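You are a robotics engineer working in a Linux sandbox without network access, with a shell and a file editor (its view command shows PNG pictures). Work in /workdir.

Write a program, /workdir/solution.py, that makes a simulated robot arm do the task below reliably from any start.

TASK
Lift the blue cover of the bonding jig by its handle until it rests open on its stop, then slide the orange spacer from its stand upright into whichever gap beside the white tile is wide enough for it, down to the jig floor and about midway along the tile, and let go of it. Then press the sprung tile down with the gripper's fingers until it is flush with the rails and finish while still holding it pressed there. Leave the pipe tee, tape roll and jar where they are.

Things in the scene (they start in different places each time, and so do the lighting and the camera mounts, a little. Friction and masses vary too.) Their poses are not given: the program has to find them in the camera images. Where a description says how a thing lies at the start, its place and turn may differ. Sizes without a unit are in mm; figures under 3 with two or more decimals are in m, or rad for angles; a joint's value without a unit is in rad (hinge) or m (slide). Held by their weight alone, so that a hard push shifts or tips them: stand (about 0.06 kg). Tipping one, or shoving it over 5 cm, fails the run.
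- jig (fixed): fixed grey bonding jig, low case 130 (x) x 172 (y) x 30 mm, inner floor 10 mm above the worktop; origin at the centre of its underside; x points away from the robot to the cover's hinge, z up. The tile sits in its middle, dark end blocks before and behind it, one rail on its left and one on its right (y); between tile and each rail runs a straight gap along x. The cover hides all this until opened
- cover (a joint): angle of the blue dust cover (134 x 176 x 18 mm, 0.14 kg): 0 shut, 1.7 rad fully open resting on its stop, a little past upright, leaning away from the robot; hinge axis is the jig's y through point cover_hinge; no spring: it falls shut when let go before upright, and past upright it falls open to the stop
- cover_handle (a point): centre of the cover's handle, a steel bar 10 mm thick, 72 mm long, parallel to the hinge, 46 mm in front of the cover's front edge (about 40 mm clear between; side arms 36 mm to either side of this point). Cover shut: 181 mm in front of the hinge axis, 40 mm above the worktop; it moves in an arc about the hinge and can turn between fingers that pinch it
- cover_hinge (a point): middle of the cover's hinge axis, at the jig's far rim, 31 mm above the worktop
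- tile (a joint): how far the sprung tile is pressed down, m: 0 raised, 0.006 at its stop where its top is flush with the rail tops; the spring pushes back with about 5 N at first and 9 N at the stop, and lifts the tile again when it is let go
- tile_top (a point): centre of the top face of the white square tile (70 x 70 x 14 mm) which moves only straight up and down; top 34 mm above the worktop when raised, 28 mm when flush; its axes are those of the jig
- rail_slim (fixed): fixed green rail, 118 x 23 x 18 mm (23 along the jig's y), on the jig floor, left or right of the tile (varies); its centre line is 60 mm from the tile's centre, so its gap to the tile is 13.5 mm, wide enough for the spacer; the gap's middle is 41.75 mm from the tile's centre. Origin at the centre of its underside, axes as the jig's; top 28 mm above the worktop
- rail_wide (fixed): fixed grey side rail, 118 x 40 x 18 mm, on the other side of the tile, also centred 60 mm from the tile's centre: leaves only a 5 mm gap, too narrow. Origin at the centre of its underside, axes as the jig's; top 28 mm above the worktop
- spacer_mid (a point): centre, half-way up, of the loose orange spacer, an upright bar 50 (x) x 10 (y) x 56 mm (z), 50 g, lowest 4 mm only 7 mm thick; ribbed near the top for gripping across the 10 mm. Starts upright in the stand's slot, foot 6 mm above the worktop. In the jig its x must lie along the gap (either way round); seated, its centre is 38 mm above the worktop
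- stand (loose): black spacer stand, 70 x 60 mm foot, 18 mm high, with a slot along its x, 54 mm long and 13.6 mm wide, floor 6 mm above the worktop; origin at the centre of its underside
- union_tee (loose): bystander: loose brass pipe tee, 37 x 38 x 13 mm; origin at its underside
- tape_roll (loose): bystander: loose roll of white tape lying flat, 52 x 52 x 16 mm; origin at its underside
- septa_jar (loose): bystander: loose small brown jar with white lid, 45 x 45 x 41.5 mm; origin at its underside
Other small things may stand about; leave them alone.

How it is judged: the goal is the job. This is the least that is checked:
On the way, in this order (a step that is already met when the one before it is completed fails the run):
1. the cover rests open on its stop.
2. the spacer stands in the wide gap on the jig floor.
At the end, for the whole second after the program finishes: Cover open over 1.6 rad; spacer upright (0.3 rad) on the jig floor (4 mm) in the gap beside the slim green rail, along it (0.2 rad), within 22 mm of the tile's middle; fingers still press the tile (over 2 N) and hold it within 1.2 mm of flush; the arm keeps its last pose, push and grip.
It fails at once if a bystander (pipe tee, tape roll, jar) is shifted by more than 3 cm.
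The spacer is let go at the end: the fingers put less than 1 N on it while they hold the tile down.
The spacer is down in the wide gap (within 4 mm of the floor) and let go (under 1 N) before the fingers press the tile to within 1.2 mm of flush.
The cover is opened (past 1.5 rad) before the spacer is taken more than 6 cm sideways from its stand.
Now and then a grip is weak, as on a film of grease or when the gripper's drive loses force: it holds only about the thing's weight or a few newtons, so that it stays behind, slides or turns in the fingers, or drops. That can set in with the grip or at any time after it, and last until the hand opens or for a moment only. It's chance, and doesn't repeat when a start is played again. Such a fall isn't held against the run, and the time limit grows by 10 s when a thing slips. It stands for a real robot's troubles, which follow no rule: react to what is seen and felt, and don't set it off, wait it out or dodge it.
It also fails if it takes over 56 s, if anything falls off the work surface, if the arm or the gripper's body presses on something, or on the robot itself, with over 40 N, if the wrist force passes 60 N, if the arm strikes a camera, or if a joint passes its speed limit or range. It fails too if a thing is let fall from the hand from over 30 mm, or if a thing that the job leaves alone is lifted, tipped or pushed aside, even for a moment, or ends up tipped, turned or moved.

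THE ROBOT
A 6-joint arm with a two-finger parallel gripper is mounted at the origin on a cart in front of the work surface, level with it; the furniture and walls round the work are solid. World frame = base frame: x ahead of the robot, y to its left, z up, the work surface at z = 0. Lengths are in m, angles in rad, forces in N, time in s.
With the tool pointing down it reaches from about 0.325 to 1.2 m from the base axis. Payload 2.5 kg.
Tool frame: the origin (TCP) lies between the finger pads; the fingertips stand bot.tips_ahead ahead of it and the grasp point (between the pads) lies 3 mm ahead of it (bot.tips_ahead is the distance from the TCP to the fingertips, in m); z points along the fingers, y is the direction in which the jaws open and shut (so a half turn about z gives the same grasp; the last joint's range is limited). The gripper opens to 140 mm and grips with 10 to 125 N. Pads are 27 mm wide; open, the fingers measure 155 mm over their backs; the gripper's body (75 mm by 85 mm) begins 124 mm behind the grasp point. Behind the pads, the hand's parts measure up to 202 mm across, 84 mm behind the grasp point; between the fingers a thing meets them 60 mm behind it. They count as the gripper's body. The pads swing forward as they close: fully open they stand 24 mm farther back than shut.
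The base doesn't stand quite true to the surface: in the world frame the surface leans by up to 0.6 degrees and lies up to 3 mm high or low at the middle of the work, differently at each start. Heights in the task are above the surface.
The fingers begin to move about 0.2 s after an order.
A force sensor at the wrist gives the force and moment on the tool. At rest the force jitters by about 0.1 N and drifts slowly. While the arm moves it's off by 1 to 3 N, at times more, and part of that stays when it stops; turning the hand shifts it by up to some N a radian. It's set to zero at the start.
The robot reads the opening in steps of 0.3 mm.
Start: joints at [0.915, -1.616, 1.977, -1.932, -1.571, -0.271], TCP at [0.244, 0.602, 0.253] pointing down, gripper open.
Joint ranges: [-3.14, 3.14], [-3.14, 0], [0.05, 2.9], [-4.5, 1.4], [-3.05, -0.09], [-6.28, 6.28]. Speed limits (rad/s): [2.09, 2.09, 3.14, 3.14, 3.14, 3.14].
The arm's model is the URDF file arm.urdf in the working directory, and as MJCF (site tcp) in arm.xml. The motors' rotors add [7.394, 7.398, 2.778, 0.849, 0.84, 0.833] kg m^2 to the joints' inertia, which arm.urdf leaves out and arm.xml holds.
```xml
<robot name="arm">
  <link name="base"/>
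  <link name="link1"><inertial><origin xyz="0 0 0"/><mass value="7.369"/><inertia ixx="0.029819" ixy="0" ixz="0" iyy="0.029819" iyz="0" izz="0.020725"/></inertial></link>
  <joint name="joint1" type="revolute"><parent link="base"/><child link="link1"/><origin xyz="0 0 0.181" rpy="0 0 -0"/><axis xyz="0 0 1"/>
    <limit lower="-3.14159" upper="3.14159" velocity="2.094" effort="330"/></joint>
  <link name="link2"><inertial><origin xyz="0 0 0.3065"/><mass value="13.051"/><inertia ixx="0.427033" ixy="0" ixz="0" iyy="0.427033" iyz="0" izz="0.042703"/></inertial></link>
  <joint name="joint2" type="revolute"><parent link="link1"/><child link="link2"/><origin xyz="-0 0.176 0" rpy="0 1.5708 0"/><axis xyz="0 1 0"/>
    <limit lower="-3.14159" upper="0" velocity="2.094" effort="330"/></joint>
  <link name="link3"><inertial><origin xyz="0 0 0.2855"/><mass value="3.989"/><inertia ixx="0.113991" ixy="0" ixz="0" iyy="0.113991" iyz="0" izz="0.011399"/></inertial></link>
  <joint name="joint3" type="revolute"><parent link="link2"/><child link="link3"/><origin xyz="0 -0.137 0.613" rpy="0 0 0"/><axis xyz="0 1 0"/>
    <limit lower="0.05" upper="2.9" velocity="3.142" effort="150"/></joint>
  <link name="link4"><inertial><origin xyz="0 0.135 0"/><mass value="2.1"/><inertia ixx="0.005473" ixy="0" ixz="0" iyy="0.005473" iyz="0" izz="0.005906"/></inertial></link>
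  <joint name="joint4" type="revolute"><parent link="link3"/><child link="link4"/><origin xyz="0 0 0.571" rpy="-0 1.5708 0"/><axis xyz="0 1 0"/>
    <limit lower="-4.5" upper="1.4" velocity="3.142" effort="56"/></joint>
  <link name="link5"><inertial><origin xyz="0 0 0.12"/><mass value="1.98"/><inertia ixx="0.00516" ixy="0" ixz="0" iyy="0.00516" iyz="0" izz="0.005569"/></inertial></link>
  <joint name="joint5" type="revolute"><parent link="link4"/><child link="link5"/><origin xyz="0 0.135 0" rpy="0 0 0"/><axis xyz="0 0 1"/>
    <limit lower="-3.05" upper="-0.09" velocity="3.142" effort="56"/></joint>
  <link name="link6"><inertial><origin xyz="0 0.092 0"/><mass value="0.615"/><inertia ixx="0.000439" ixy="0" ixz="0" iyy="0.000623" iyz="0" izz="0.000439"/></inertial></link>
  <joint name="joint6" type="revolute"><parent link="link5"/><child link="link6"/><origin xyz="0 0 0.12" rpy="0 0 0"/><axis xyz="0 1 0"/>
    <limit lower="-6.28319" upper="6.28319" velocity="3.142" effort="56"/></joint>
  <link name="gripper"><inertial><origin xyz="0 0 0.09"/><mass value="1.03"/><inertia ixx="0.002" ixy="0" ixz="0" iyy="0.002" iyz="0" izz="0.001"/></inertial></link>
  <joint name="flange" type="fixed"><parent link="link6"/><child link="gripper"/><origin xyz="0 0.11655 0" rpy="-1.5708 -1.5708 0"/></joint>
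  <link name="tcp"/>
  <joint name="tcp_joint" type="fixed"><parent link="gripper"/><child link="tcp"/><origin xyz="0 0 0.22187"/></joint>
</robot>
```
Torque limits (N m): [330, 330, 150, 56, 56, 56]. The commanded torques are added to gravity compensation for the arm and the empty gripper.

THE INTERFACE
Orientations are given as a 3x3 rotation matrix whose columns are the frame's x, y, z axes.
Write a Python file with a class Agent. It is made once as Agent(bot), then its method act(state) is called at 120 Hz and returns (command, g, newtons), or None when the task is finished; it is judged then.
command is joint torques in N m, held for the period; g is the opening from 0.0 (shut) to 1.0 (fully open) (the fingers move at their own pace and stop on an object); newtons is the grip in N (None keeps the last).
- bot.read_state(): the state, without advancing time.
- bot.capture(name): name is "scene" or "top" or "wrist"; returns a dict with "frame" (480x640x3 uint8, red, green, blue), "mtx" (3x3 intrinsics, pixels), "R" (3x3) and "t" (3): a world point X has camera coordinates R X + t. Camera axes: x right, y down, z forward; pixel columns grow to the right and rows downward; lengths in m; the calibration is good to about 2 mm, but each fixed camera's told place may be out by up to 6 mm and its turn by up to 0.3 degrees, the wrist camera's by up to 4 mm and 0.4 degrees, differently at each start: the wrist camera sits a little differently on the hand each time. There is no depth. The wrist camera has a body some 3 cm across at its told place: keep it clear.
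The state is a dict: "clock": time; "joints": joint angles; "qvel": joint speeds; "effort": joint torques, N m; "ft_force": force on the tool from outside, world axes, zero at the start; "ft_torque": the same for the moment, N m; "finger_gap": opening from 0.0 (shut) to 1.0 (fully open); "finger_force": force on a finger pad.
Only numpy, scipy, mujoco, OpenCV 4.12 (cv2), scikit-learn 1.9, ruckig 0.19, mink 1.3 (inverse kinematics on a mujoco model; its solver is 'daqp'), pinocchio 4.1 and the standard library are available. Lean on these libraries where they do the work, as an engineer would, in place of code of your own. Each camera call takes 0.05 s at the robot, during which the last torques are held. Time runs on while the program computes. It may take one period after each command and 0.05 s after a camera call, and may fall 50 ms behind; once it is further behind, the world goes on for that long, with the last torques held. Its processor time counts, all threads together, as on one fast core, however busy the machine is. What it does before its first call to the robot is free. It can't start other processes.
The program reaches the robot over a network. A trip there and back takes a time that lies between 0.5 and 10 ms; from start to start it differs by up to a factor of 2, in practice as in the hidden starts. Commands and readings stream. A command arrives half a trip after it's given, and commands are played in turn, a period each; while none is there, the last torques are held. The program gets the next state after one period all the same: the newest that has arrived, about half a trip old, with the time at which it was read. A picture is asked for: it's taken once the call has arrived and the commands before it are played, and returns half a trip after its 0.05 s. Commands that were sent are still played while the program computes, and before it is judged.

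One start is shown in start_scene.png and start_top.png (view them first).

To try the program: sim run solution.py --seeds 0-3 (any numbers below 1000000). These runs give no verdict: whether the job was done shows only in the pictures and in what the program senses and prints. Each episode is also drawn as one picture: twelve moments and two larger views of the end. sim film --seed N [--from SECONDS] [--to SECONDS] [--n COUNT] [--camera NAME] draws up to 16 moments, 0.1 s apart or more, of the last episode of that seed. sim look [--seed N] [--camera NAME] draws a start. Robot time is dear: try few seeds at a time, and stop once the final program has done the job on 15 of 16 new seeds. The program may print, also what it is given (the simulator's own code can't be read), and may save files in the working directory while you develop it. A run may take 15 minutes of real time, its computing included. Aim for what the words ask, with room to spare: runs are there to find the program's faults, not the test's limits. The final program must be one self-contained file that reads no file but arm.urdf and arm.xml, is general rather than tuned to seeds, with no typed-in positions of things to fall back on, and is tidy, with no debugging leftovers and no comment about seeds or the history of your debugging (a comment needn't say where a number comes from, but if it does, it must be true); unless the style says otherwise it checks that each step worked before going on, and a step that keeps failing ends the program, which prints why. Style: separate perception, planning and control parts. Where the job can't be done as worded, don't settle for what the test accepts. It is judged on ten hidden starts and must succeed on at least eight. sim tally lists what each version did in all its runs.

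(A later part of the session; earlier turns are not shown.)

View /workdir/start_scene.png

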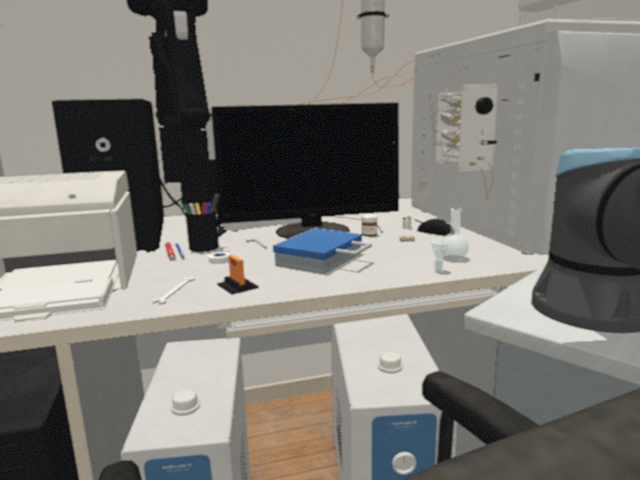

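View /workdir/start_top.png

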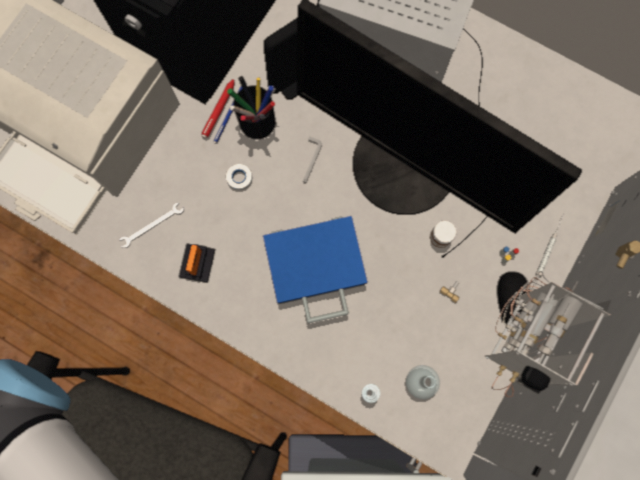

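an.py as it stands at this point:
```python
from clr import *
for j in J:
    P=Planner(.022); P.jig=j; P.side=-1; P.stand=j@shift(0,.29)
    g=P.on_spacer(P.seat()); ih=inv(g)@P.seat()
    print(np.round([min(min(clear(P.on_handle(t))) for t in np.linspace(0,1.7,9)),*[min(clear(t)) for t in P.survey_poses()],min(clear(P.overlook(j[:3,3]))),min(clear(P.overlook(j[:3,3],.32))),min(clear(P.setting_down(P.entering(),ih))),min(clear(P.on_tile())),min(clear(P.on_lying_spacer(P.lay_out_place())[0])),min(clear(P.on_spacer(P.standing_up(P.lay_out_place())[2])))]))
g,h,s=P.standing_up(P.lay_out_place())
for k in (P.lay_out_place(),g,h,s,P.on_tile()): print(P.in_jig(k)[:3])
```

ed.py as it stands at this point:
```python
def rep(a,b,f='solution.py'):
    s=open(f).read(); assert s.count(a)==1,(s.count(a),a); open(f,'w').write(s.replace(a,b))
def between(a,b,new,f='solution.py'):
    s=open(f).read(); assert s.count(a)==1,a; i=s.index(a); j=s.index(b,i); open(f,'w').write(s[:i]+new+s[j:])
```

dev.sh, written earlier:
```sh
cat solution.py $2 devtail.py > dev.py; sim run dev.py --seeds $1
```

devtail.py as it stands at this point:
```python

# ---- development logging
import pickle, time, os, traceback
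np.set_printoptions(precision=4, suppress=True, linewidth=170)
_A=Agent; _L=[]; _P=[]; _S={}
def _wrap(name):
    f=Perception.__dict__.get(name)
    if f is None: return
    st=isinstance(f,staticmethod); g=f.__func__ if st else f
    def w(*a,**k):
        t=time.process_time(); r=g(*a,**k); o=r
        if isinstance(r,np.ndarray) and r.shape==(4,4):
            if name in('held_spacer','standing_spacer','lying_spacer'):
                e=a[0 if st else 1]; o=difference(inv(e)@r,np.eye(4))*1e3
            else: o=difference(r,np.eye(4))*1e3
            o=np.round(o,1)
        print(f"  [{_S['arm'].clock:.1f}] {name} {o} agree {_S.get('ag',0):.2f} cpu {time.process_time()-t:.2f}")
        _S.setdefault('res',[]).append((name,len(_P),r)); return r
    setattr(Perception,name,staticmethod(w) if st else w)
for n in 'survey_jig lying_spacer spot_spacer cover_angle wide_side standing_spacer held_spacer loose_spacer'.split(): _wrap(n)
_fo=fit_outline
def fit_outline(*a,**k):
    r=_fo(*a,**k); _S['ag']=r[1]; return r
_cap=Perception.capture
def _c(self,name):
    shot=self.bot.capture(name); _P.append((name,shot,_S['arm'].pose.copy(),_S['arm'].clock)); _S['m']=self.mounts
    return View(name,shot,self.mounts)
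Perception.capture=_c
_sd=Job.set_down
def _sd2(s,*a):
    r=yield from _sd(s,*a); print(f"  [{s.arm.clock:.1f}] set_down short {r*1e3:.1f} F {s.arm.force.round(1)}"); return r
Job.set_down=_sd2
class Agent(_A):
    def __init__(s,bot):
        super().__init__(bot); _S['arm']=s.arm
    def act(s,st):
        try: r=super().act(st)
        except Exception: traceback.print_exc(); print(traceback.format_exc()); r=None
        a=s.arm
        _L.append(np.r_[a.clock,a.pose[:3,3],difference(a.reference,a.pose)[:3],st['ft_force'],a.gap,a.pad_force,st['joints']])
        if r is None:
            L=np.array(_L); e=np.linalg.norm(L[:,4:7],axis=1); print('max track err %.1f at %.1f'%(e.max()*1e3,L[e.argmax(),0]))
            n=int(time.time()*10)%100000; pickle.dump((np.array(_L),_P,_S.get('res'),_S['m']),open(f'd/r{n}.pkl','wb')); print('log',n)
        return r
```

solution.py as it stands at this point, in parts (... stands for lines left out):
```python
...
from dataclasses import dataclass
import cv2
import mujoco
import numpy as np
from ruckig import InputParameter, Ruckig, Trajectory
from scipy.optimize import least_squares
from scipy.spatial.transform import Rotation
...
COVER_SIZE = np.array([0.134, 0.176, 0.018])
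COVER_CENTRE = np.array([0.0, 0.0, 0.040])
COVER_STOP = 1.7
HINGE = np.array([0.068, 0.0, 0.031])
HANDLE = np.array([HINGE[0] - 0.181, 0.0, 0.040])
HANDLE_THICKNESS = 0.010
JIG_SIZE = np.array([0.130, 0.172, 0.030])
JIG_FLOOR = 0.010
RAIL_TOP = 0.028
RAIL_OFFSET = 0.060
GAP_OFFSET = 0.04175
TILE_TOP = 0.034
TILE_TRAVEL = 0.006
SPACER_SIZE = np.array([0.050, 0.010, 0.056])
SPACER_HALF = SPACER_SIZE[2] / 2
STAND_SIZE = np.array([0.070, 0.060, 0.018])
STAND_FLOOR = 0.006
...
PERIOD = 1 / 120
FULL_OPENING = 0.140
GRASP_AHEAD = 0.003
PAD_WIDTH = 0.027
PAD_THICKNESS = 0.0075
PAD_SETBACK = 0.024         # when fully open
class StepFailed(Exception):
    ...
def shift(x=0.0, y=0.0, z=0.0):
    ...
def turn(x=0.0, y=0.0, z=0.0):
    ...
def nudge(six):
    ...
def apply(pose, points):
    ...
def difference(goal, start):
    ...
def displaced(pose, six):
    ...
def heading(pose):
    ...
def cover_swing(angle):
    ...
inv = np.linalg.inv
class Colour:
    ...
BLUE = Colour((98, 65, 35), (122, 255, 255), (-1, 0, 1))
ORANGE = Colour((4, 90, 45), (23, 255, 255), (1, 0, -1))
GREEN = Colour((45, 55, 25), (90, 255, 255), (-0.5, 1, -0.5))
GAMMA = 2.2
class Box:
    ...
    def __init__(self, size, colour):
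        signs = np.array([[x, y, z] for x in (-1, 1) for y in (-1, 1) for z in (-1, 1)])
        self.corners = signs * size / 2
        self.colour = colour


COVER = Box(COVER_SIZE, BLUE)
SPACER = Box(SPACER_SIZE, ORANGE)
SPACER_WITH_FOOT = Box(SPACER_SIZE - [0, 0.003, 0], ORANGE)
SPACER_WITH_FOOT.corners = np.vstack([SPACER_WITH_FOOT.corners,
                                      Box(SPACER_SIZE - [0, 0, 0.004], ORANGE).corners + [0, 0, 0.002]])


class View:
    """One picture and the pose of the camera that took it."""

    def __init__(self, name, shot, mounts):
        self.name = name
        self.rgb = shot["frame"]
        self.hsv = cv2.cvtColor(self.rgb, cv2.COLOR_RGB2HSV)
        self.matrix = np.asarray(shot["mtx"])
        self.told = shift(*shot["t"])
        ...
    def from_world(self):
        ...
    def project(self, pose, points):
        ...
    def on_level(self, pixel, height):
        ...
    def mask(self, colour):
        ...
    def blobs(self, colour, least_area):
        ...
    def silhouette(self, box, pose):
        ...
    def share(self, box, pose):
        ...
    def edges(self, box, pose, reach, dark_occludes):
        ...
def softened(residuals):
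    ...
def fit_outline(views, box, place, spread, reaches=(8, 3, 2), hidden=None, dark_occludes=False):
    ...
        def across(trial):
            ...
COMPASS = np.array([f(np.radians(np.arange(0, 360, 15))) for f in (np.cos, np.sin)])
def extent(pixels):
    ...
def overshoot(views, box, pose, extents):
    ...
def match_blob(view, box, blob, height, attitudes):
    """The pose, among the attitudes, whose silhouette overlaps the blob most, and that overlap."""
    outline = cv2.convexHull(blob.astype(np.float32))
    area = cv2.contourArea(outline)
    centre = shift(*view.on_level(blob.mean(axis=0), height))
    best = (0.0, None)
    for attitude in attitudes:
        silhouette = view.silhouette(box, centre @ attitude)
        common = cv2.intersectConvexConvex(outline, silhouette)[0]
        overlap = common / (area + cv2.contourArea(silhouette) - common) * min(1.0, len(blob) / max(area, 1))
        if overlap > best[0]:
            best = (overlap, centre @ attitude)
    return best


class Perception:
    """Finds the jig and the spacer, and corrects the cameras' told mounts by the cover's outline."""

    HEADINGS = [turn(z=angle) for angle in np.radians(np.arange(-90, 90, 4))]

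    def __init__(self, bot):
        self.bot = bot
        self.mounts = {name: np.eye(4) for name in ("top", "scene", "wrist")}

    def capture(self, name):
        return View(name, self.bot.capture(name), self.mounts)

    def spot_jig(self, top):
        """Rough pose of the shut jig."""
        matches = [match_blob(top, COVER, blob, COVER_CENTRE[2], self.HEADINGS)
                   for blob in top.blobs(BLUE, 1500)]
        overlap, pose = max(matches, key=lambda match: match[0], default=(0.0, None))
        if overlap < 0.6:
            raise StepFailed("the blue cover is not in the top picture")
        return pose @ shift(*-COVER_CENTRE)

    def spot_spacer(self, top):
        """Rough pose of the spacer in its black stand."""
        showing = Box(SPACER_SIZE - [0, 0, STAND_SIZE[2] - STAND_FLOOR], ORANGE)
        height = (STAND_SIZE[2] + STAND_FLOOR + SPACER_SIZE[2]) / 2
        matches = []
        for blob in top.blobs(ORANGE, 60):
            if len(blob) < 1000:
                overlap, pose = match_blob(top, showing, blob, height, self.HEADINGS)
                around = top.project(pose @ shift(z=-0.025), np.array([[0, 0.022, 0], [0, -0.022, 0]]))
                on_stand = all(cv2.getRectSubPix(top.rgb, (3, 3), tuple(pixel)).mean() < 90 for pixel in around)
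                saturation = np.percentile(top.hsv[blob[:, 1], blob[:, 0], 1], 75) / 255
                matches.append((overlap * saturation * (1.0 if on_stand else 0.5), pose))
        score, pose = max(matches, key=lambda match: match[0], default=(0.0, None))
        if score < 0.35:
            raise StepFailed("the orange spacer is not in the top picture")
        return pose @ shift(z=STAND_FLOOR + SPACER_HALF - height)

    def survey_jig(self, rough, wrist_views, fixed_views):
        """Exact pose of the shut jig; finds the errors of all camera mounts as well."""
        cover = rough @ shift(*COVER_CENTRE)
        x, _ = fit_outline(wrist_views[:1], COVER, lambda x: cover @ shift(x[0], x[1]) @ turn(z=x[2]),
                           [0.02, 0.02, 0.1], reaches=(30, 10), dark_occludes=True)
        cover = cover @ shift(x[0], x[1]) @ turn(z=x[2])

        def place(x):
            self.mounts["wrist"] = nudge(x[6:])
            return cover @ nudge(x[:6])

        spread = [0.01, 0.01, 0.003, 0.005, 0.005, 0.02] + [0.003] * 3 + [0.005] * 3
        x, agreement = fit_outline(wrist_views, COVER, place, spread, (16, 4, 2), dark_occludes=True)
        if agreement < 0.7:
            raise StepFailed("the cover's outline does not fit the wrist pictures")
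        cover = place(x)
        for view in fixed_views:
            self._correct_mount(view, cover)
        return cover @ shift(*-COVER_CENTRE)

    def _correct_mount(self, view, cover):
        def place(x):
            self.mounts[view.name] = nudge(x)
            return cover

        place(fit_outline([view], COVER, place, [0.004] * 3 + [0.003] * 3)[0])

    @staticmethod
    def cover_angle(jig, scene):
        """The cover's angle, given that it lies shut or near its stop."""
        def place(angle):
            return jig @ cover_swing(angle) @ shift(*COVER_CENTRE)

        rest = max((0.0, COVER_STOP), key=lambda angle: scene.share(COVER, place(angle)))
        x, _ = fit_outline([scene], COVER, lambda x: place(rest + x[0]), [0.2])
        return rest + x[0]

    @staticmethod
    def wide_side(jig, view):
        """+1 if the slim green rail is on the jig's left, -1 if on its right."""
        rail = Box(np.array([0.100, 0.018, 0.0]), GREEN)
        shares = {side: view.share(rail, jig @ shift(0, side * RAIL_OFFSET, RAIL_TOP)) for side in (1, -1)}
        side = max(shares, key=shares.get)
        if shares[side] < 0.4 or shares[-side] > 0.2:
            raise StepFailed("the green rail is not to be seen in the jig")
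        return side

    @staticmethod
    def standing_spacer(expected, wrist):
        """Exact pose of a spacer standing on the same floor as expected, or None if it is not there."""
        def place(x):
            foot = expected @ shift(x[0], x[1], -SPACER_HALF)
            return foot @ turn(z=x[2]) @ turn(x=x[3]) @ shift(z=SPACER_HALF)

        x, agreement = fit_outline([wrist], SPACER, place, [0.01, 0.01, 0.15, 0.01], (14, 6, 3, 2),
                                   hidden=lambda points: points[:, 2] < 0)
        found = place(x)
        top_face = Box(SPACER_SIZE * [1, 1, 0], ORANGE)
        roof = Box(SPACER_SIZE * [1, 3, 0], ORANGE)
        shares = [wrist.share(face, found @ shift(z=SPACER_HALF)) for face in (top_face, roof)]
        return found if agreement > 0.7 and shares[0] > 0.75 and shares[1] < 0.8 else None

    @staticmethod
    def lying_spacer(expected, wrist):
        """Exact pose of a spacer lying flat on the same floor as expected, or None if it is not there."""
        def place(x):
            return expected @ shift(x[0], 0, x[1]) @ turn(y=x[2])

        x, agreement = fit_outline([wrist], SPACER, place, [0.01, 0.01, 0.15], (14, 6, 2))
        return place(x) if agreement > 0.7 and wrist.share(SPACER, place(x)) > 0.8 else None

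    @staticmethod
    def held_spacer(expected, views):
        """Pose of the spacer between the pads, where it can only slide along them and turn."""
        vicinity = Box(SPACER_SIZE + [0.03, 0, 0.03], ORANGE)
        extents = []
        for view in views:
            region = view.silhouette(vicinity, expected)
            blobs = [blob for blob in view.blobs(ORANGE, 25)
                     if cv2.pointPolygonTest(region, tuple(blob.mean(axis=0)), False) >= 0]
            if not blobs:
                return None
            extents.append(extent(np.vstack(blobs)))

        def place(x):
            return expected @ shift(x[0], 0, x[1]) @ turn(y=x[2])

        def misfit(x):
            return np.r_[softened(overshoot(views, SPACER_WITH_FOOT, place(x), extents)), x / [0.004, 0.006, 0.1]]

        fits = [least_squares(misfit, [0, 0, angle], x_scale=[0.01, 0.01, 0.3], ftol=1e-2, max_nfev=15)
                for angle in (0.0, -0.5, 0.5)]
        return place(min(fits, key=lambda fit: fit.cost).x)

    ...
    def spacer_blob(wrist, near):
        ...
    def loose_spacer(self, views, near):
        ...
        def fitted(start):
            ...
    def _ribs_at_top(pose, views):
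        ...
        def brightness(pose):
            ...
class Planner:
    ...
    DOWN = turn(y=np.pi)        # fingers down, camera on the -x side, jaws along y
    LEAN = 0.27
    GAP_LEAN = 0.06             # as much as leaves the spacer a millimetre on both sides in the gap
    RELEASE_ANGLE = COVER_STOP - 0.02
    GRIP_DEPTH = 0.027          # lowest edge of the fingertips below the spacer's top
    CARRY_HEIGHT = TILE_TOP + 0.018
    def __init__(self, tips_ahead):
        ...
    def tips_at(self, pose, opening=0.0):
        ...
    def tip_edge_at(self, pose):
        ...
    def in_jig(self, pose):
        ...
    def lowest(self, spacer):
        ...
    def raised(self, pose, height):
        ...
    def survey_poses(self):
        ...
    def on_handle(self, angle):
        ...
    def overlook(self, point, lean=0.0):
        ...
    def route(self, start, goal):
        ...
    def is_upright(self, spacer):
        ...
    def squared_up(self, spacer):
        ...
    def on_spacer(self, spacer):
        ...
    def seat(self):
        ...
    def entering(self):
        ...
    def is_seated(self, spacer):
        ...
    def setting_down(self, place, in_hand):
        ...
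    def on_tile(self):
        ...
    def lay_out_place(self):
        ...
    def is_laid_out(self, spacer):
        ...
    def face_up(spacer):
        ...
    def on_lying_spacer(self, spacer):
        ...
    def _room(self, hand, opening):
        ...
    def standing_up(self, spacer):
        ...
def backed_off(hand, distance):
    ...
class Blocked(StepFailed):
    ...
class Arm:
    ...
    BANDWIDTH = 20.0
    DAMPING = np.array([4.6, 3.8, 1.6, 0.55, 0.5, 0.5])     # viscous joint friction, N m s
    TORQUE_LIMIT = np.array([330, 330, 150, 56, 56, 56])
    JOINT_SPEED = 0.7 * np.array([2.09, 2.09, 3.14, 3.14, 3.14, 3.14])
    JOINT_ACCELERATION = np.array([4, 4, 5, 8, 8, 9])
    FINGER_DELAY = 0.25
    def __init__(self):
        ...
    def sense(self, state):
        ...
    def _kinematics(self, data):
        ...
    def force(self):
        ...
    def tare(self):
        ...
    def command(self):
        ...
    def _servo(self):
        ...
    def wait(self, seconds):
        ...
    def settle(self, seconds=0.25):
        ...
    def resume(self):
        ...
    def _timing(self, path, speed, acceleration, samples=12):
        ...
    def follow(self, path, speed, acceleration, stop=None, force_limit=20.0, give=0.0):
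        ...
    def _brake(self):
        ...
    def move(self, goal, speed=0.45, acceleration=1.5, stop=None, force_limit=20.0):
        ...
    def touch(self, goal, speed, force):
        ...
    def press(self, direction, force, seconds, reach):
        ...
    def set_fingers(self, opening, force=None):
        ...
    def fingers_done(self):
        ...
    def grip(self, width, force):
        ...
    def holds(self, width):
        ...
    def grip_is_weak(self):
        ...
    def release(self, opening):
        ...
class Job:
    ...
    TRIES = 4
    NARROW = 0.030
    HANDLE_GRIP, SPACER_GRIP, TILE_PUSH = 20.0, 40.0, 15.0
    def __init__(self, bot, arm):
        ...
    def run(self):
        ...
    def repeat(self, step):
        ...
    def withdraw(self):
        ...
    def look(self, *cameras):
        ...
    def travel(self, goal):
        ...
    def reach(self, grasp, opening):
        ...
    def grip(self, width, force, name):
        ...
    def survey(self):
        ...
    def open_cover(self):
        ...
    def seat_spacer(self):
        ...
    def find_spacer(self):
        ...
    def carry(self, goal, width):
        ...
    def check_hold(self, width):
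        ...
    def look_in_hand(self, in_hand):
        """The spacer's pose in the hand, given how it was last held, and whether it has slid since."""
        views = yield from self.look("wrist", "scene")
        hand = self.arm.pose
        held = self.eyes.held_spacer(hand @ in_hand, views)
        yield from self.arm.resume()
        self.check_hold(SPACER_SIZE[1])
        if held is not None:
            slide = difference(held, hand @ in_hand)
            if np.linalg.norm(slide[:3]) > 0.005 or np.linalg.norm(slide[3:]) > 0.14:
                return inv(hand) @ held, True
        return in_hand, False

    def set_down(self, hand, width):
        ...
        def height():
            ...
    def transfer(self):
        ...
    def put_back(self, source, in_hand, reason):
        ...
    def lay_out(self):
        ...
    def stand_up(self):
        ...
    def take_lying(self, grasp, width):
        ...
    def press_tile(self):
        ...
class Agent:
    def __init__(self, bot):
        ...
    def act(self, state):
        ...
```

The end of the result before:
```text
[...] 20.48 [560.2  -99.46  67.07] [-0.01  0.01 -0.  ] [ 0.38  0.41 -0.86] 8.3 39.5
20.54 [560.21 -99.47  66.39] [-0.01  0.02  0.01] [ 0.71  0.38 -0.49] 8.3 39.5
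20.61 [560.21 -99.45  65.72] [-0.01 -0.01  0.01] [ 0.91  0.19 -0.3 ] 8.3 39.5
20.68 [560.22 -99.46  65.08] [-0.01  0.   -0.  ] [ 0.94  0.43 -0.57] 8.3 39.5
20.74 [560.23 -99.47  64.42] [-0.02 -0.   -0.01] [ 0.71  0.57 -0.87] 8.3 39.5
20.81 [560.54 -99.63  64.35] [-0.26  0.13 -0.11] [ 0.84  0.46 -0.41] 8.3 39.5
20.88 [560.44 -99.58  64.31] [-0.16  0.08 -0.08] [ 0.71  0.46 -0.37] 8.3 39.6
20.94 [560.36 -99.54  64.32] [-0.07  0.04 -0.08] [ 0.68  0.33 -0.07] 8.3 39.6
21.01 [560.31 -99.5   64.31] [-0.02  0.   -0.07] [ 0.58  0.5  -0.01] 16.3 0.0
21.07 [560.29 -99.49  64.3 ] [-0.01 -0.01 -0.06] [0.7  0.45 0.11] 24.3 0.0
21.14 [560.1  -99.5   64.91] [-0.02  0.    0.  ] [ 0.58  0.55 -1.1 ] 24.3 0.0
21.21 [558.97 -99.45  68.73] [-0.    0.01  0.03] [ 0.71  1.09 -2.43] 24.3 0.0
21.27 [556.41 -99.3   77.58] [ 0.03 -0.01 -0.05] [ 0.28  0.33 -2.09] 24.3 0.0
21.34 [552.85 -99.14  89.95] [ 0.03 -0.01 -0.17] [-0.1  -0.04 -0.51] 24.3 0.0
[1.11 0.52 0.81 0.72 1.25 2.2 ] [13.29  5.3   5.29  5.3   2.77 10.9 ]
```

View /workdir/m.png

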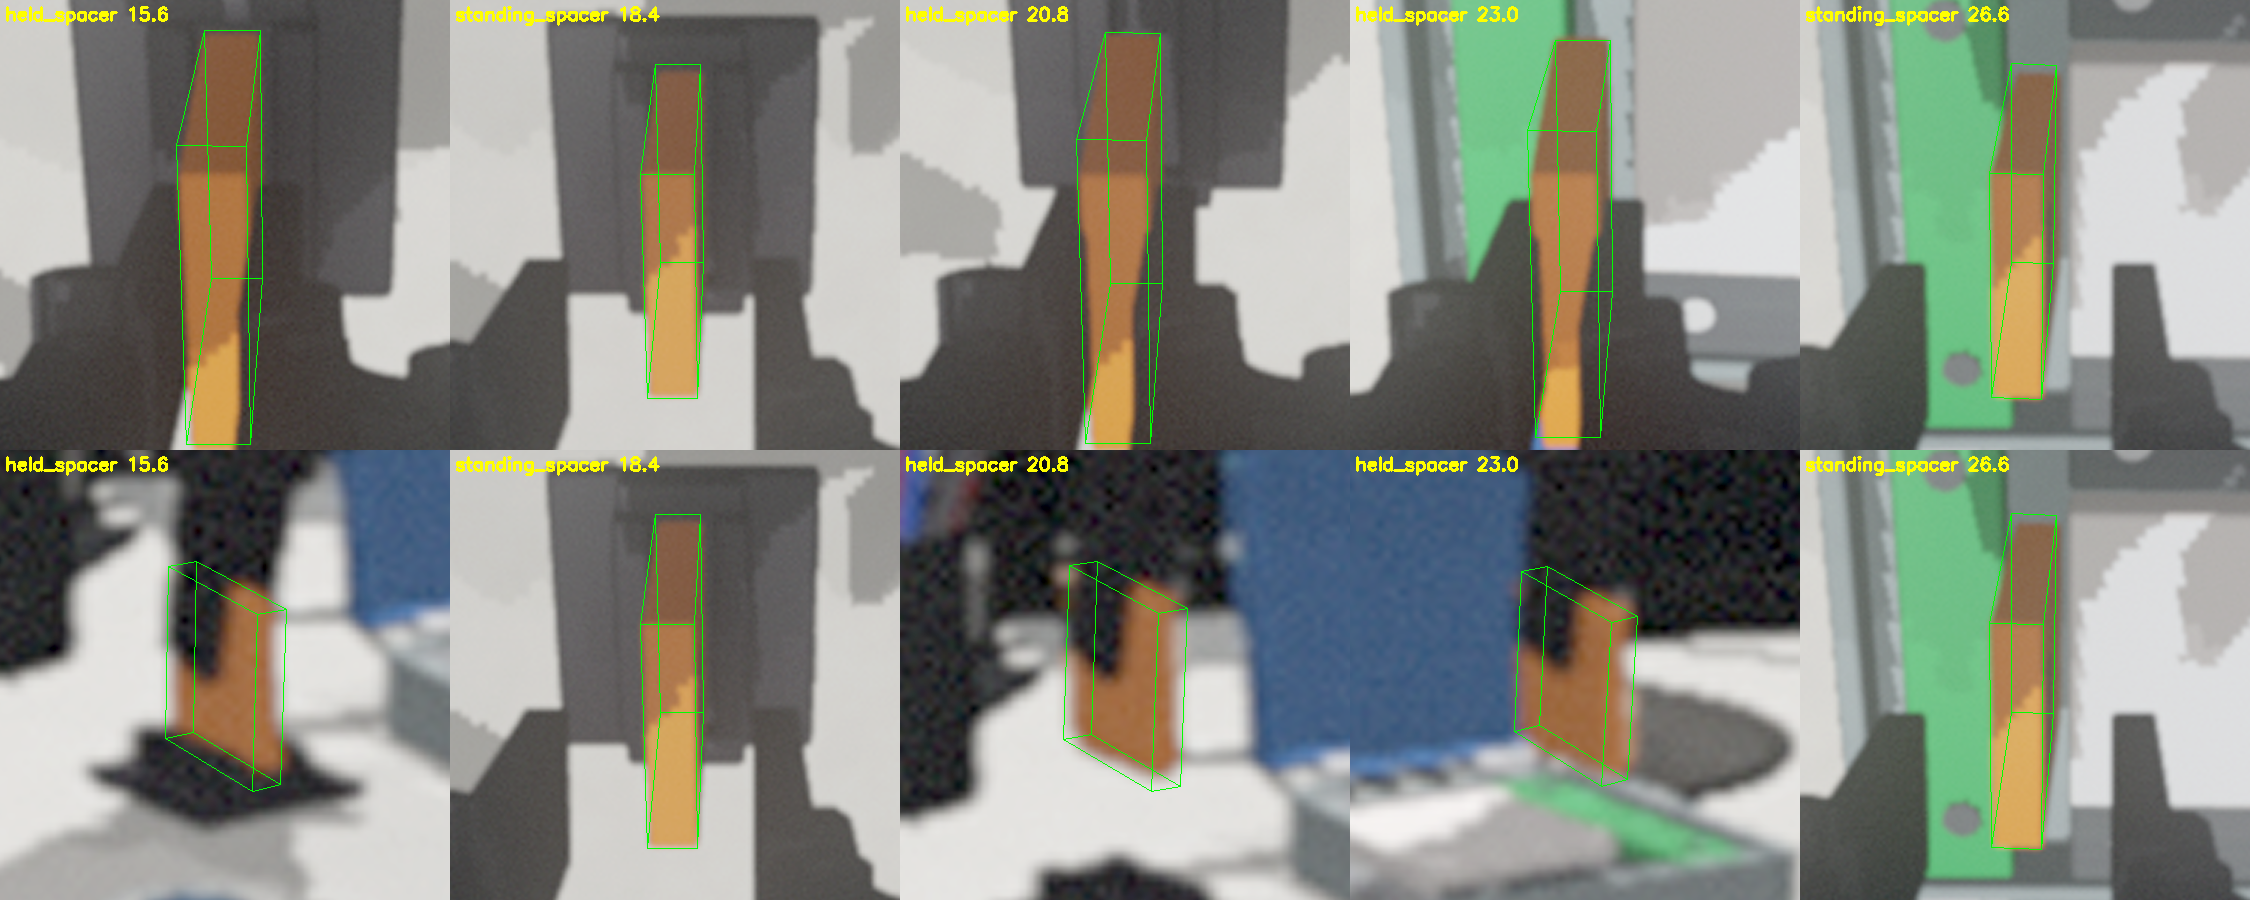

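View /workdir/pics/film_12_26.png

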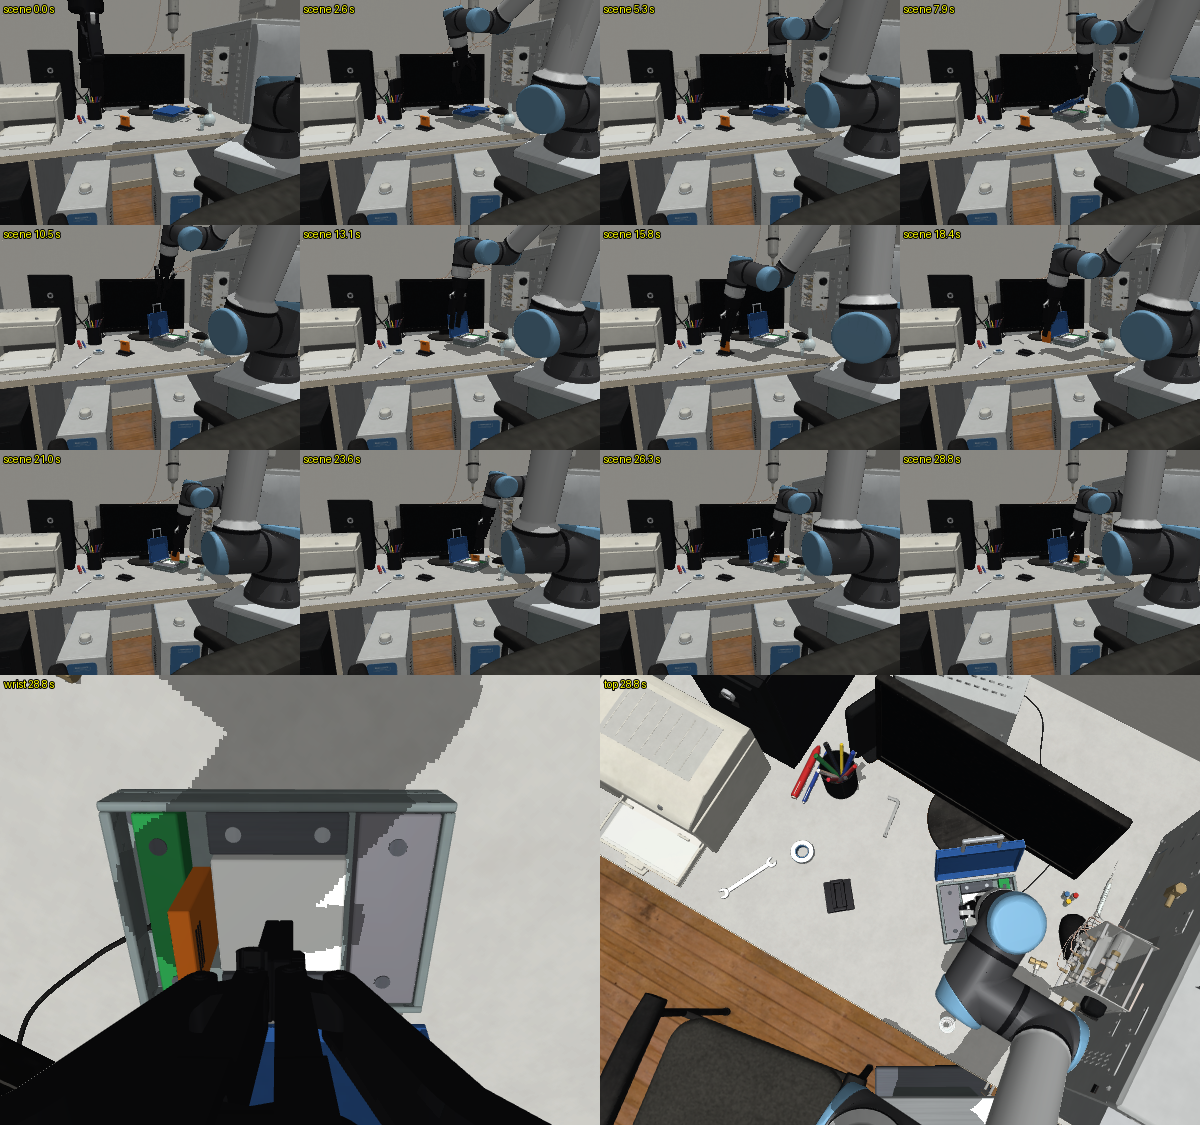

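```bash
cd /workdir; cat > an.py <<'E'
import pickle,sys;from solution import *
np.set_printoptions(precision=1,suppress=True,linewidth=190)
def held(expected,views,sp,ins):
    vicinity = Box(SPACER_SIZE + [0.03, 0, 0.03], ORANGE); ex=[]
    for view in views:
        region = view.silhouette(vicinity, expected)
        ex.append(extent(np.vstack([b for b in view.blobs(ORANGE, 25) if cv2.pointPolygonTest(region, tuple(b.mean(axis=0)), False) >= 0])))
    place=lambda x: expected @ shift(x[0], 0, x[1]) @ turn(y=x[2])
    def mis(x):
        o=overshoot(views,SPACER_WITH_FOOT,place(x),ex)-np.repeat(x[3:],24)*ins
        return np.r_[softened(o*np.where(o>0,sp,1)),x/[.004,.006,.1,1.5,1.5]]
    f=[least_squares(mis,[0,0,a,0,0],x_scale=[.01,.01,.3,1,1],ftol=1e-2,max_nfev=15) for a in(0,-.5,.5)]
    x=min(f,key=lambda f:f.cost).x; return place(x)
T=[]
for n in (7260,7242,7461,7224):
    L,P,res,m=pickle.load(open(f'd/r{n}.pkl','rb')); V=[View(p[0],p[1],m) for p in P]; pl=Planner(.022); pl.jig=res[0][2]; pl.side=[r[2] for r in res if r[0]=='wide_side'][0]
    ih=inv(pl.on_spacer(pl.seat()))@pl.seat()
    for name,k,r in res:
        if name=='held_spacer':
            e=P[k-1][2]@ih; print(n,*[difference(inv(e)@held(e@pert,V[k-2:k],*a),np.eye(4))[[0,2,4]]*1e3 for a in((1,1),(.5,1),(.3,1)) for pert in(np.eye(4),shift(z=.012)@turn(y=.3))])
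    e=pl.seat(); place=lambda x:e@shift(x[0],x[1],-SPACER_HALF)@turn(z=x[2])@turn(x=x[3])@shift(z=SPACER_HALF)
    x,a=fit_outline([V[-1]],SPACER,place,[.01,.003,.1,.1],(8,4,2,2),hidden=lambda p:p[:,2]<-.022); print('  final',x*1e3,a)
    v=V[-1]; px=v.project(e,SPACER.corners); k=3; c=px.mean(0); A=np.array([[k,0,225-k*c[0]],[0,k,225-k*c[1]]]); im=cv2.warpAffine(v.rgb[...,::-1].copy(),A,(450,450),flags=2); q=(px@A[:,:2].T+A[:,2]).astype(int)
    for i in range(8):
        for b in(1,2,4):
            if not i&b: cv2.line(im,tuple(map(int,q[i])),tuple(map(int,q[i|b])),(0,255,255),1)
    T.append(im)
cv2.imwrite('m.png',np.hstack(T))
E
python an.py
```

View /workdir/m.png

```text
7260 [  -2.4    2.6 -109.5] [-1.8  2.4  4.4] [  -2.2    2.5 -104.5] [ -2.1   2.8 -15.1] [ -1.9   2.4 -91.1] [-2.2  3.   4.5]
7260 [ -0.5   0.3 -84. ] [ -0.6   0.6 -62.7] [ -0.2  -0.  -72.1] [ -0.2   0.3 -39.8] [ -0.1  -0.  -65.7] [-0.2  0.5  8.5]
  final [-0.1 -1.4 -0.9 29.4] 0.9629629629629629
7242 [ -2.4   2.3 -81.4] [ -2.3   2.5 -26.4] [ -2.4   2.3 -89.1] [-2.4  2.7  9.9] [ -2.2   1.9 -78.8] [-2.1  2.6 90.8]
7242 [ -2.2   2.7 -86.7] [ -2.2   3.  -60.6] [ -1.4   1.5 -90.9] [-1.5  2.  -4.1] [ -1.2   1.3 -82.8] [-1.6  2.2 38.5]
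  final [ -0.9  -1.1  -0.3 -42.3] 1.0
7461 [ -1.1   0.7 -56.2] [-1.   1.1  2.6] [ -1.3   1.2 -59.6] [-0.5  0.8 90.4] [ -1.    1.  -29.8] [ -0.1   0.4 147.6]
7461 [  -2.6    2.5 -108.3] [ -1.9   2.2 -17.9] [ -2.2   2.4 -87.3] [ -2.3   2.8 -24.7] [ -2.    2.2 -79.7] [-1.6  2.  79.6]
7461 [ -2.3  -1.8 -91.8] [ -2.2  -1.6 -56.4] [ -2.2  -1.6 -84.1] [ -2.1  -1.5 -41.3] [ -2.   -1.7 -77.9] [-1.8 -1.7  1.5]
  final [ -0.8  -1.1 -25.   28.3] 0.9074074074074074
7224 [ 0.3 -1.1 -8.4] [ 0.1 -0.6 26.1] [ -0.   -0.6 -40.7] [-0.1 -0.1 21.3] [  0.   -0.5 -37.2] [  0.5  -0.7 128.3]
7224 [  0.    0.1 -52.1] [0.2 0.3 9.9] [  0.1   0.  -53.3] [ 0.1  0.4 17. ] [  0.2  -0.1 -44.9] [  0.7  -0.2 127.2]
  final [-0.1 -0.1  2.2 -2.9] 1.0
```

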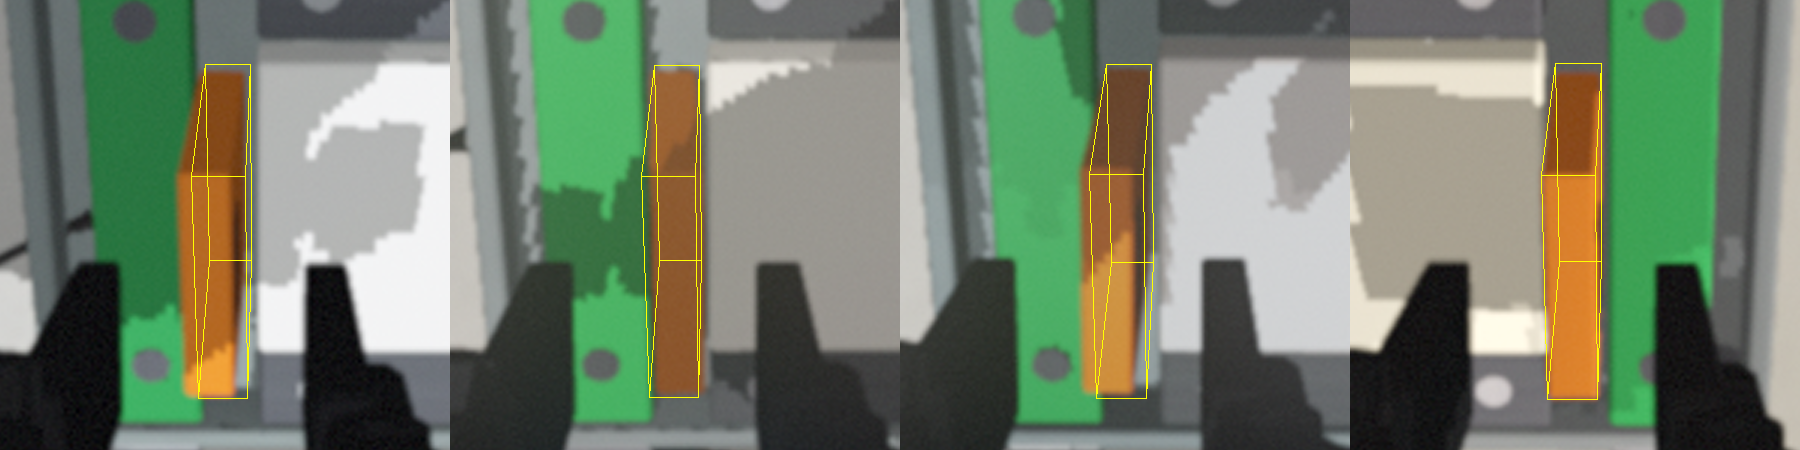

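```bash
cd /workdir; cat > e6.py <<'E'
from ed import *
between("SPACER_WITH_FOOT = Box","\n\nclass View","")
between("    def held_spacer","    @staticmethod\n    def spacer_blob",'''    def held_spacer(expected, wrist, scene):
        """Pose of the spacer between the pads, where it can only slide along them and turn.

        The fingers hide its sides from the wrist camera, so only its two ends count in that picture.
        """
        vicinity = Box(SPACER_SIZE + [0.03, 0, 0.03], ORANGE)
        extents = []
        for view in (wrist, scene):
            region = view.silhouette(vicinity, expected)
            blobs = [blob for blob in view.blobs(ORANGE, 25)
                     if cv2.pointPolygonTest(region, tuple(blob.mean(axis=0)), False) >= 0]
            if not blobs:
                return None
            extents.append(extent(np.vstack(blobs)) + 0.7)
        weights = np.r_[1.2 * (abs(COMPASS[0]) < 0.01), np.full(COMPASS.shape[1], 0.2)]

        def place(x):
            pads = SPACER_HALF / 2
            return expected @ shift(x[0], 0, pads) @ turn(y=x[2]) @ shift(z=x[1] - pads)

        def misfit(x):
            return np.r_[softened(weights * overshoot([wrist, scene], SPACER, place(x), extents)),
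                         x / [0.0015, 0.008, 0.25]]

        fits = [least_squares(misfit, [0, 0, angle], x_scale=[0.01, 0.01, 0.3], ftol=1e-3, max_nfev=20)
                for angle in (0.0, -0.5, 0.5)]
        return place(min(fits, key=lambda fit: fit.cost).x)

''')
rep("held_spacer(hand @ in_hand, views)","held_spacer(hand @ in_hand, *views)")
E
python e6.py; cat > an.py <<'E'
import pickle,sys;from solution import *
np.set_printoptions(precision=1,suppress=True,linewidth=190)
for n in (7260,7242,7461,7224,7):
    L,P,res,m=pickle.load(open(f'd/r{n}.pkl','rb')); V=[View(p[0],p[1],m) for p in P]; pl=Planner(.022); pl.jig=res[0][2]; pl.side=1
    ih=inv(pl.on_spacer(pl.seat()))@pl.seat() if n>10 else shift(z=.025)@pl.DOWN
    for name,k,r in res:
        if name=='held_spacer':
            e=P[k-1][2]@ih; print(n,*[difference(inv(e)@Perception.held_spacer(e@pert,*V[k-2:k]),np.eye(4))[[0,2,4]]*1e3 for pert in(np.eye(4),shift(z=.012),shift(z=.014)@turn(y=.3)@shift(z=-.014),shift(z=.02)@turn(y=-.4)@shift(z=-.014))])
E
python an.py
```

```text
7260 [  0.    0.6 -41.9] [  0.1   0.6 -36.2] [  0.2   0.5 -36.9] [ -0.    0.7 -43.7]
7260 [  0.7  -0.5 -67.1] [  0.9  -0.8 -58.9] [  0.8  -0.7 -62.7] [  0.7  -0.5 -67.8]
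7242 [  0.2  -0.4 -35.9] [  0.2  -0.4 -31.3] [  0.3  -0.6 -30.8] [  0.1  -0.3 -38.9]
7242 [  0.2  -0.2 -61.8] [  0.4  -0.4 -52.8] [  0.3  -0.4 -56.6] [  0.2  -0.2 -61.7]
7461 [  0.3   0.3 -29.5] [  0.3   0.5 -27.8] [  0.4   0.2 -25.2] [  0.2   0.5 -34.1]
7461 [  0.2  -0.1 -43.7] [  0.3  -0.1 -38.6] [  0.4  -0.2 -38.9] [  0.2   0.1 -46. ]
7461 [  0.4  -4.6 -43. ] [  0.4  -4.6 -37.9] [  0.5  -4.8 -38.1] [  0.3  -4.5 -45.3]
7224 [  0.6  -0.2 -35.6] [  0.6  -0.1 -33.5] [  0.7  -0.3 -31.7] [  0.5   0.  -40.2]
7224 [  0.8  -0.2 -55.8] [  0.9  -0.3 -50.6] [  0.9  -0.3 -52. ] [  0.7  -0.1 -58.5]
7 [-0.2 -0.2 -3.3] [-0.5  0.8 -8.7] [-0.1 -0.4 -0.7] [-0.4  0.5 -9.1]
7 [   2.3    3.5 -167.8] [   2.5    3.  -162.7] [   2.3    3.4 -166.5] [   3.4    6.4 -271.1]
7 [-0.2 -0.2 -3.2] [-0.5  0.8 -8.6] [-0.1 -0.4 -0.6] [-0.4  0.5 -9.1]
7 [  0.1   0.6 -11.2] [ -0.1   1.4 -15.7] [ 0.2  0.4 -8.9] [ -0.1   1.2 -16.6]
```

```bash
cd /workdir; sed -i 's/np.linalg.norm(slide\[:3\]) > 0.005/np.linalg.norm(slide[:3]) > 0.004/' solution.py
cat > fault.py <<'E'

_J=Job.__init__; _F={}
def _ji(s,*a): _J(s,*a); _F['job']=s
Job.__init__=_ji
_cmd=Arm.command
def _cmd2(s):
    t,g,f=_cmd(s); j=_F['job']
    if j.plan.side and j.spacer is None and 't' not in _F:
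        y=j.plan.in_jig(s.pose)[1,3]; y0=j.plan.in_jig(j.plan.stand)[1,3]
        u=_F.setdefault('u',np.random.default_rng(int(abs(j.plan.jig[1,3])*200)).uniform(0.02,.8))
        if y<y0-u*(y0-j.plan.side*.042): _F['t']=s.clock; print('FAULT at y',y,'of',y0)
    if 't' in _F and s.clock<_F['t']+.12: g=0.11
    return t,g,f
Arm.command=_cmd2
E
sh dev.sh 10,12,17,19 fault.py
```

```text
seed 10: ran (51.71 s)
  peaks (forces smoothed over 0.04 s; joint_speed as a share of its limit): {'wrist_N': 21.78, 'joint_speed': 0.7}
  printed:
      [4.7] survey_jig [ 553.6   42.8    0.9    1.1    7.5 -130. ] agree 1.00 cpu 0.09
      [4.7] spot_spacer [ 511.9  253.1   34.     0.     0.  -453.8] agree 1.00 cpu 0.01
      [12.2] cover_angle 1.6935315085083333 agree 0.98 cpu 0.01
      [12.2] wide_side 1 agree 0.98 cpu 0.00
      [13.5] standing_spacer [  0.5   0.1  -0.   -0.6   0.  -22.8] agree 1.00 cpu 0.02
      [16.0] held_spacer [  0.5   0.    0.2   0.  -27.    0. ] agree 1.00 cpu 0.02
    FAULT at y 0.15876719670235673 of 0.20321069954216148
      [17.1] held_spacer None agree 1.00 cpu 0.00
    17.3 s, seat_spacer: the spacer slipped out of the fingers
      [22.0] loose_spacer [  500.3   177.7     6.3  1093.  -1310.1 -1325.2] agree 0.93 cpu 0.08
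      [28.5] set_down short 0.8 F [-0.7  0.2  3.1]
      [29.6] lying_spacer [-1.3  0.   0.2  0.   8.6  0. ] agree 1.00 cpu 0.03
      [36.3] set_down short 1.0 F [-0.7  0.5  4. ]
      [39.4] standing_spacer [ 0.6  0.2 -0.  -9.8 -0.   2.1] agree 1.00 cpu 0.04
      [41.8] held_spacer [  0.8   0.   -0.6   0.  -60.4   0. ] agree 1.00 cpu 0.02
      [43.2] held_spacer [  0.8  -0.   -0.6  -0.  -60.5  -0. ] agree 1.00 cpu 0.02
      [45.2] set_down short 0.2 F [-1.3  0.4  4.5]
      [46.4] standing_spacer [ 0.2 -0.3 -0.  -7.2  0.  -0.9] agree 1.00 cpu 0.04
    The tile is held down 6.1 mm with 15 N.
    Done after 50.4 s.
    max track err 2.0 at 7.4
    log 9198
seed 12: ran (51.6 s, 0.07 s of it while the program computed)
  peaks (forces smoothed over 0.04 s; joint_speed as a share of its limit): {'wrist_N': 21.81, 'joint_speed': 0.7}
  printed:
      [4.8] survey_jig [ 544.8   12.4    1.5   -6.8   -6.  -119.2] agree 0.95 cpu 0.16
      [4.8] spot_spacer [ 552.8  307.5   34.     0.     0.  -104.7] agree 0.95 cpu 0.02
      [12.4] cover_angle 1.6876506068233366 agree 0.84 cpu 0.01
      [12.4] wide_side 1 agree 0.84 cpu 0.00
      [13.8] standing_spacer [ 1.5  1.6 -0.   2.8  0.  28.2] agree 1.00 cpu 0.02
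      [16.3] held_spacer [  0.3  -0.   -0.4   0.  -40.3   0. ] agree 1.00 cpu 0.02
    FAULT at y 0.23617344031273627 of 0.2936178929729326
      [17.5] held_spacer None agree 1.00 cpu 0.00
    17.6 s, seat_spacer: the spacer slipped out of the fingers
      [22.2] loose_spacer [ 566.   192.6    5.2  402.7 1982.5 1978.8] agree 0.99 cpu 0.14
      [28.4] set_down short 0.1 F [-0.9 -0.2  3.6]
      [29.6] lying_spacer [ 0.   0.   0.1  0.   0.4 -0. ] agree 1.00 cpu 0.03
      [36.2] set_down short 0.7 F [-0.2  0.8  3. ]
      [39.4] standing_spacer [  0.5  -0.   -0.  -12.2   0.   -5. ] agree 1.00 cpu 0.03
      [41.8] held_spacer [  1.    0.   -0.9   0.  -73.5   0. ] agree 1.00 cpu 0.02
      [43.2] held_spacer [  0.7   0.    0.2   0.  -68.2   0. ] agree 1.00 cpu 0.02
      [45.1] set_down short 0.2 F [-1.   0.5  3.9]
      [46.3] standing_spacer [ -0.   -0.3  -0.   -8.8   0.1 -11.5] agree 1.00 cpu 0.03
    The tile is held down 6.2 mm with 15 N.
    Done after 50.3 s.
    max track err 1.9 at 7.6
    log 9175
seed 17: ran (27.12 s)
  peaks (forces smoothed over 0.04 s; joint_speed as a share of its limit): {'wrist_N': 21.35, 'joint_speed': 0.7}
  printed:
      [4.6] survey_jig [576.8  71.1   0.9   6.4  -2.8 -35.2] agree 1.00 cpu 0.09
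      [4.6] spot_spacer [515.7 368.1  34.    0.    0.  104.7] agree 1.00 cpu 0.01
      [12.2] cover_angle 1.7147630150730395 agree 0.92 cpu 0.01
      [12.2] wide_side -1 agree 0.92 cpu 0.00
      [13.7] standing_spacer [ 2.   0.3 -0.   0.3  0.  34.9] agree 1.00 cpu 0.04
      [16.1] held_spacer [ -0.1   0.    0.4   0.  -23.5   0. ] agree 1.00 cpu 0.02
    FAULT at y 0.06814693603764219 of 0.29507101519481727
      [18.0] held_spacer [  0.2  -0.  -19.2   0.  -35.2   0. ] agree 1.00 cpu 0.02
      [20.2] set_down short -0.6 F [-0.7  0.6  2.6]
      [21.8] standing_spacer [-1.7 -1.7 -0.  -7.   0.  -1.5] agree 1.00 cpu 0.02
    The tile is held down 6.1 mm with 15 N.
    Done after 25.8 s.
    max track err 1.9 at 7.3
    log 8779
seed 19: ran (55.94 s)
  peaks (forces smoothed over 0.04 s; joint_speed as a share of its limit): {'wrist_N': 21.86, 'joint_speed': 0.7}
  printed:
      [4.7] survey_jig [ 527.8   30.6   -0.7    2.3   -4.1 -175.4] agree 0.98 cpu 0.09
      [4.7] spot_spacer [ 568.6  279.9   34.     0.     0.  -244.3] agree 0.98 cpu 0.02
      [12.2] cover_angle 1.7107993304863092 agree 0.92 cpu 0.01
      [12.2] wide_side -1 agree 0.92 cpu 0.00
      [13.6] standing_spacer [  0.9   0.9  -0.    2.   -0.  -37.5] agree 1.00 cpu 0.03
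      [16.1] held_spacer [  0.5   0.   -0.5  -0.  -32.5   0. ] agree 1.00 cpu 0.02
    FAULT at y 0.12175881243597375 of 0.2528148045814965
      [17.6] held_spacer [  0.8   0.  -22.6  -0.  -43.7   0. ] agree 1.00 cpu 0.02
    20.5 s, seat_spacer: the spacer slipped out of the fingers
      [25.2] loose_spacer [ 532.2   49.2   38.7 1573.6 -160.7 -120.6] agree 0.86 cpu 0.12
      [31.8] set_down short 1.1 F [-0.6  0.3  3.1]
      [32.9] lying_spacer [-0.2 -0.  -0.   0.  -5.8  0. ] agree 0.99 cpu 0.03
      [40.0] set_down short 0.6 F [-1.2  0.6  4.2]
      [43.2] standing_spacer [ 0.4  0.  -0.  -7.7  0.  -9.9] agree 1.00 cpu 0.03
      [45.6] held_spacer [  0.9   0.   -0.4  -0.  -75.   -0. ] agree 1.00 cpu 0.02
      [47.1] held_spacer [  0.5  -0.   -0.2   0.  -57.5  -0. ] agree 1.00 cpu 0.03
      [49.1] set_down short 0.1 F [-0.9  0.3  3.6]
      [50.6] standing_spacer [ -0.3  -0.4  -0.  -13.8   0.   -4.4] agree 1.00 cpu 0.03
    The tile is held down 6.2 mm with 15 N.
    Done after 54.6 s.
    max track err 2.2 at 18.1
    log 9304
seed 10 drawn, picture: /workdir/pics/film_16_10.png
seed 12 drawn, picture: /workdir/pics/film_16_12.png
seed 17 drawn, picture: /workdir/pics/film_16_17.png
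seed 19 drawn, picture: /workdir/pics/film_16_19.png
4 run
```

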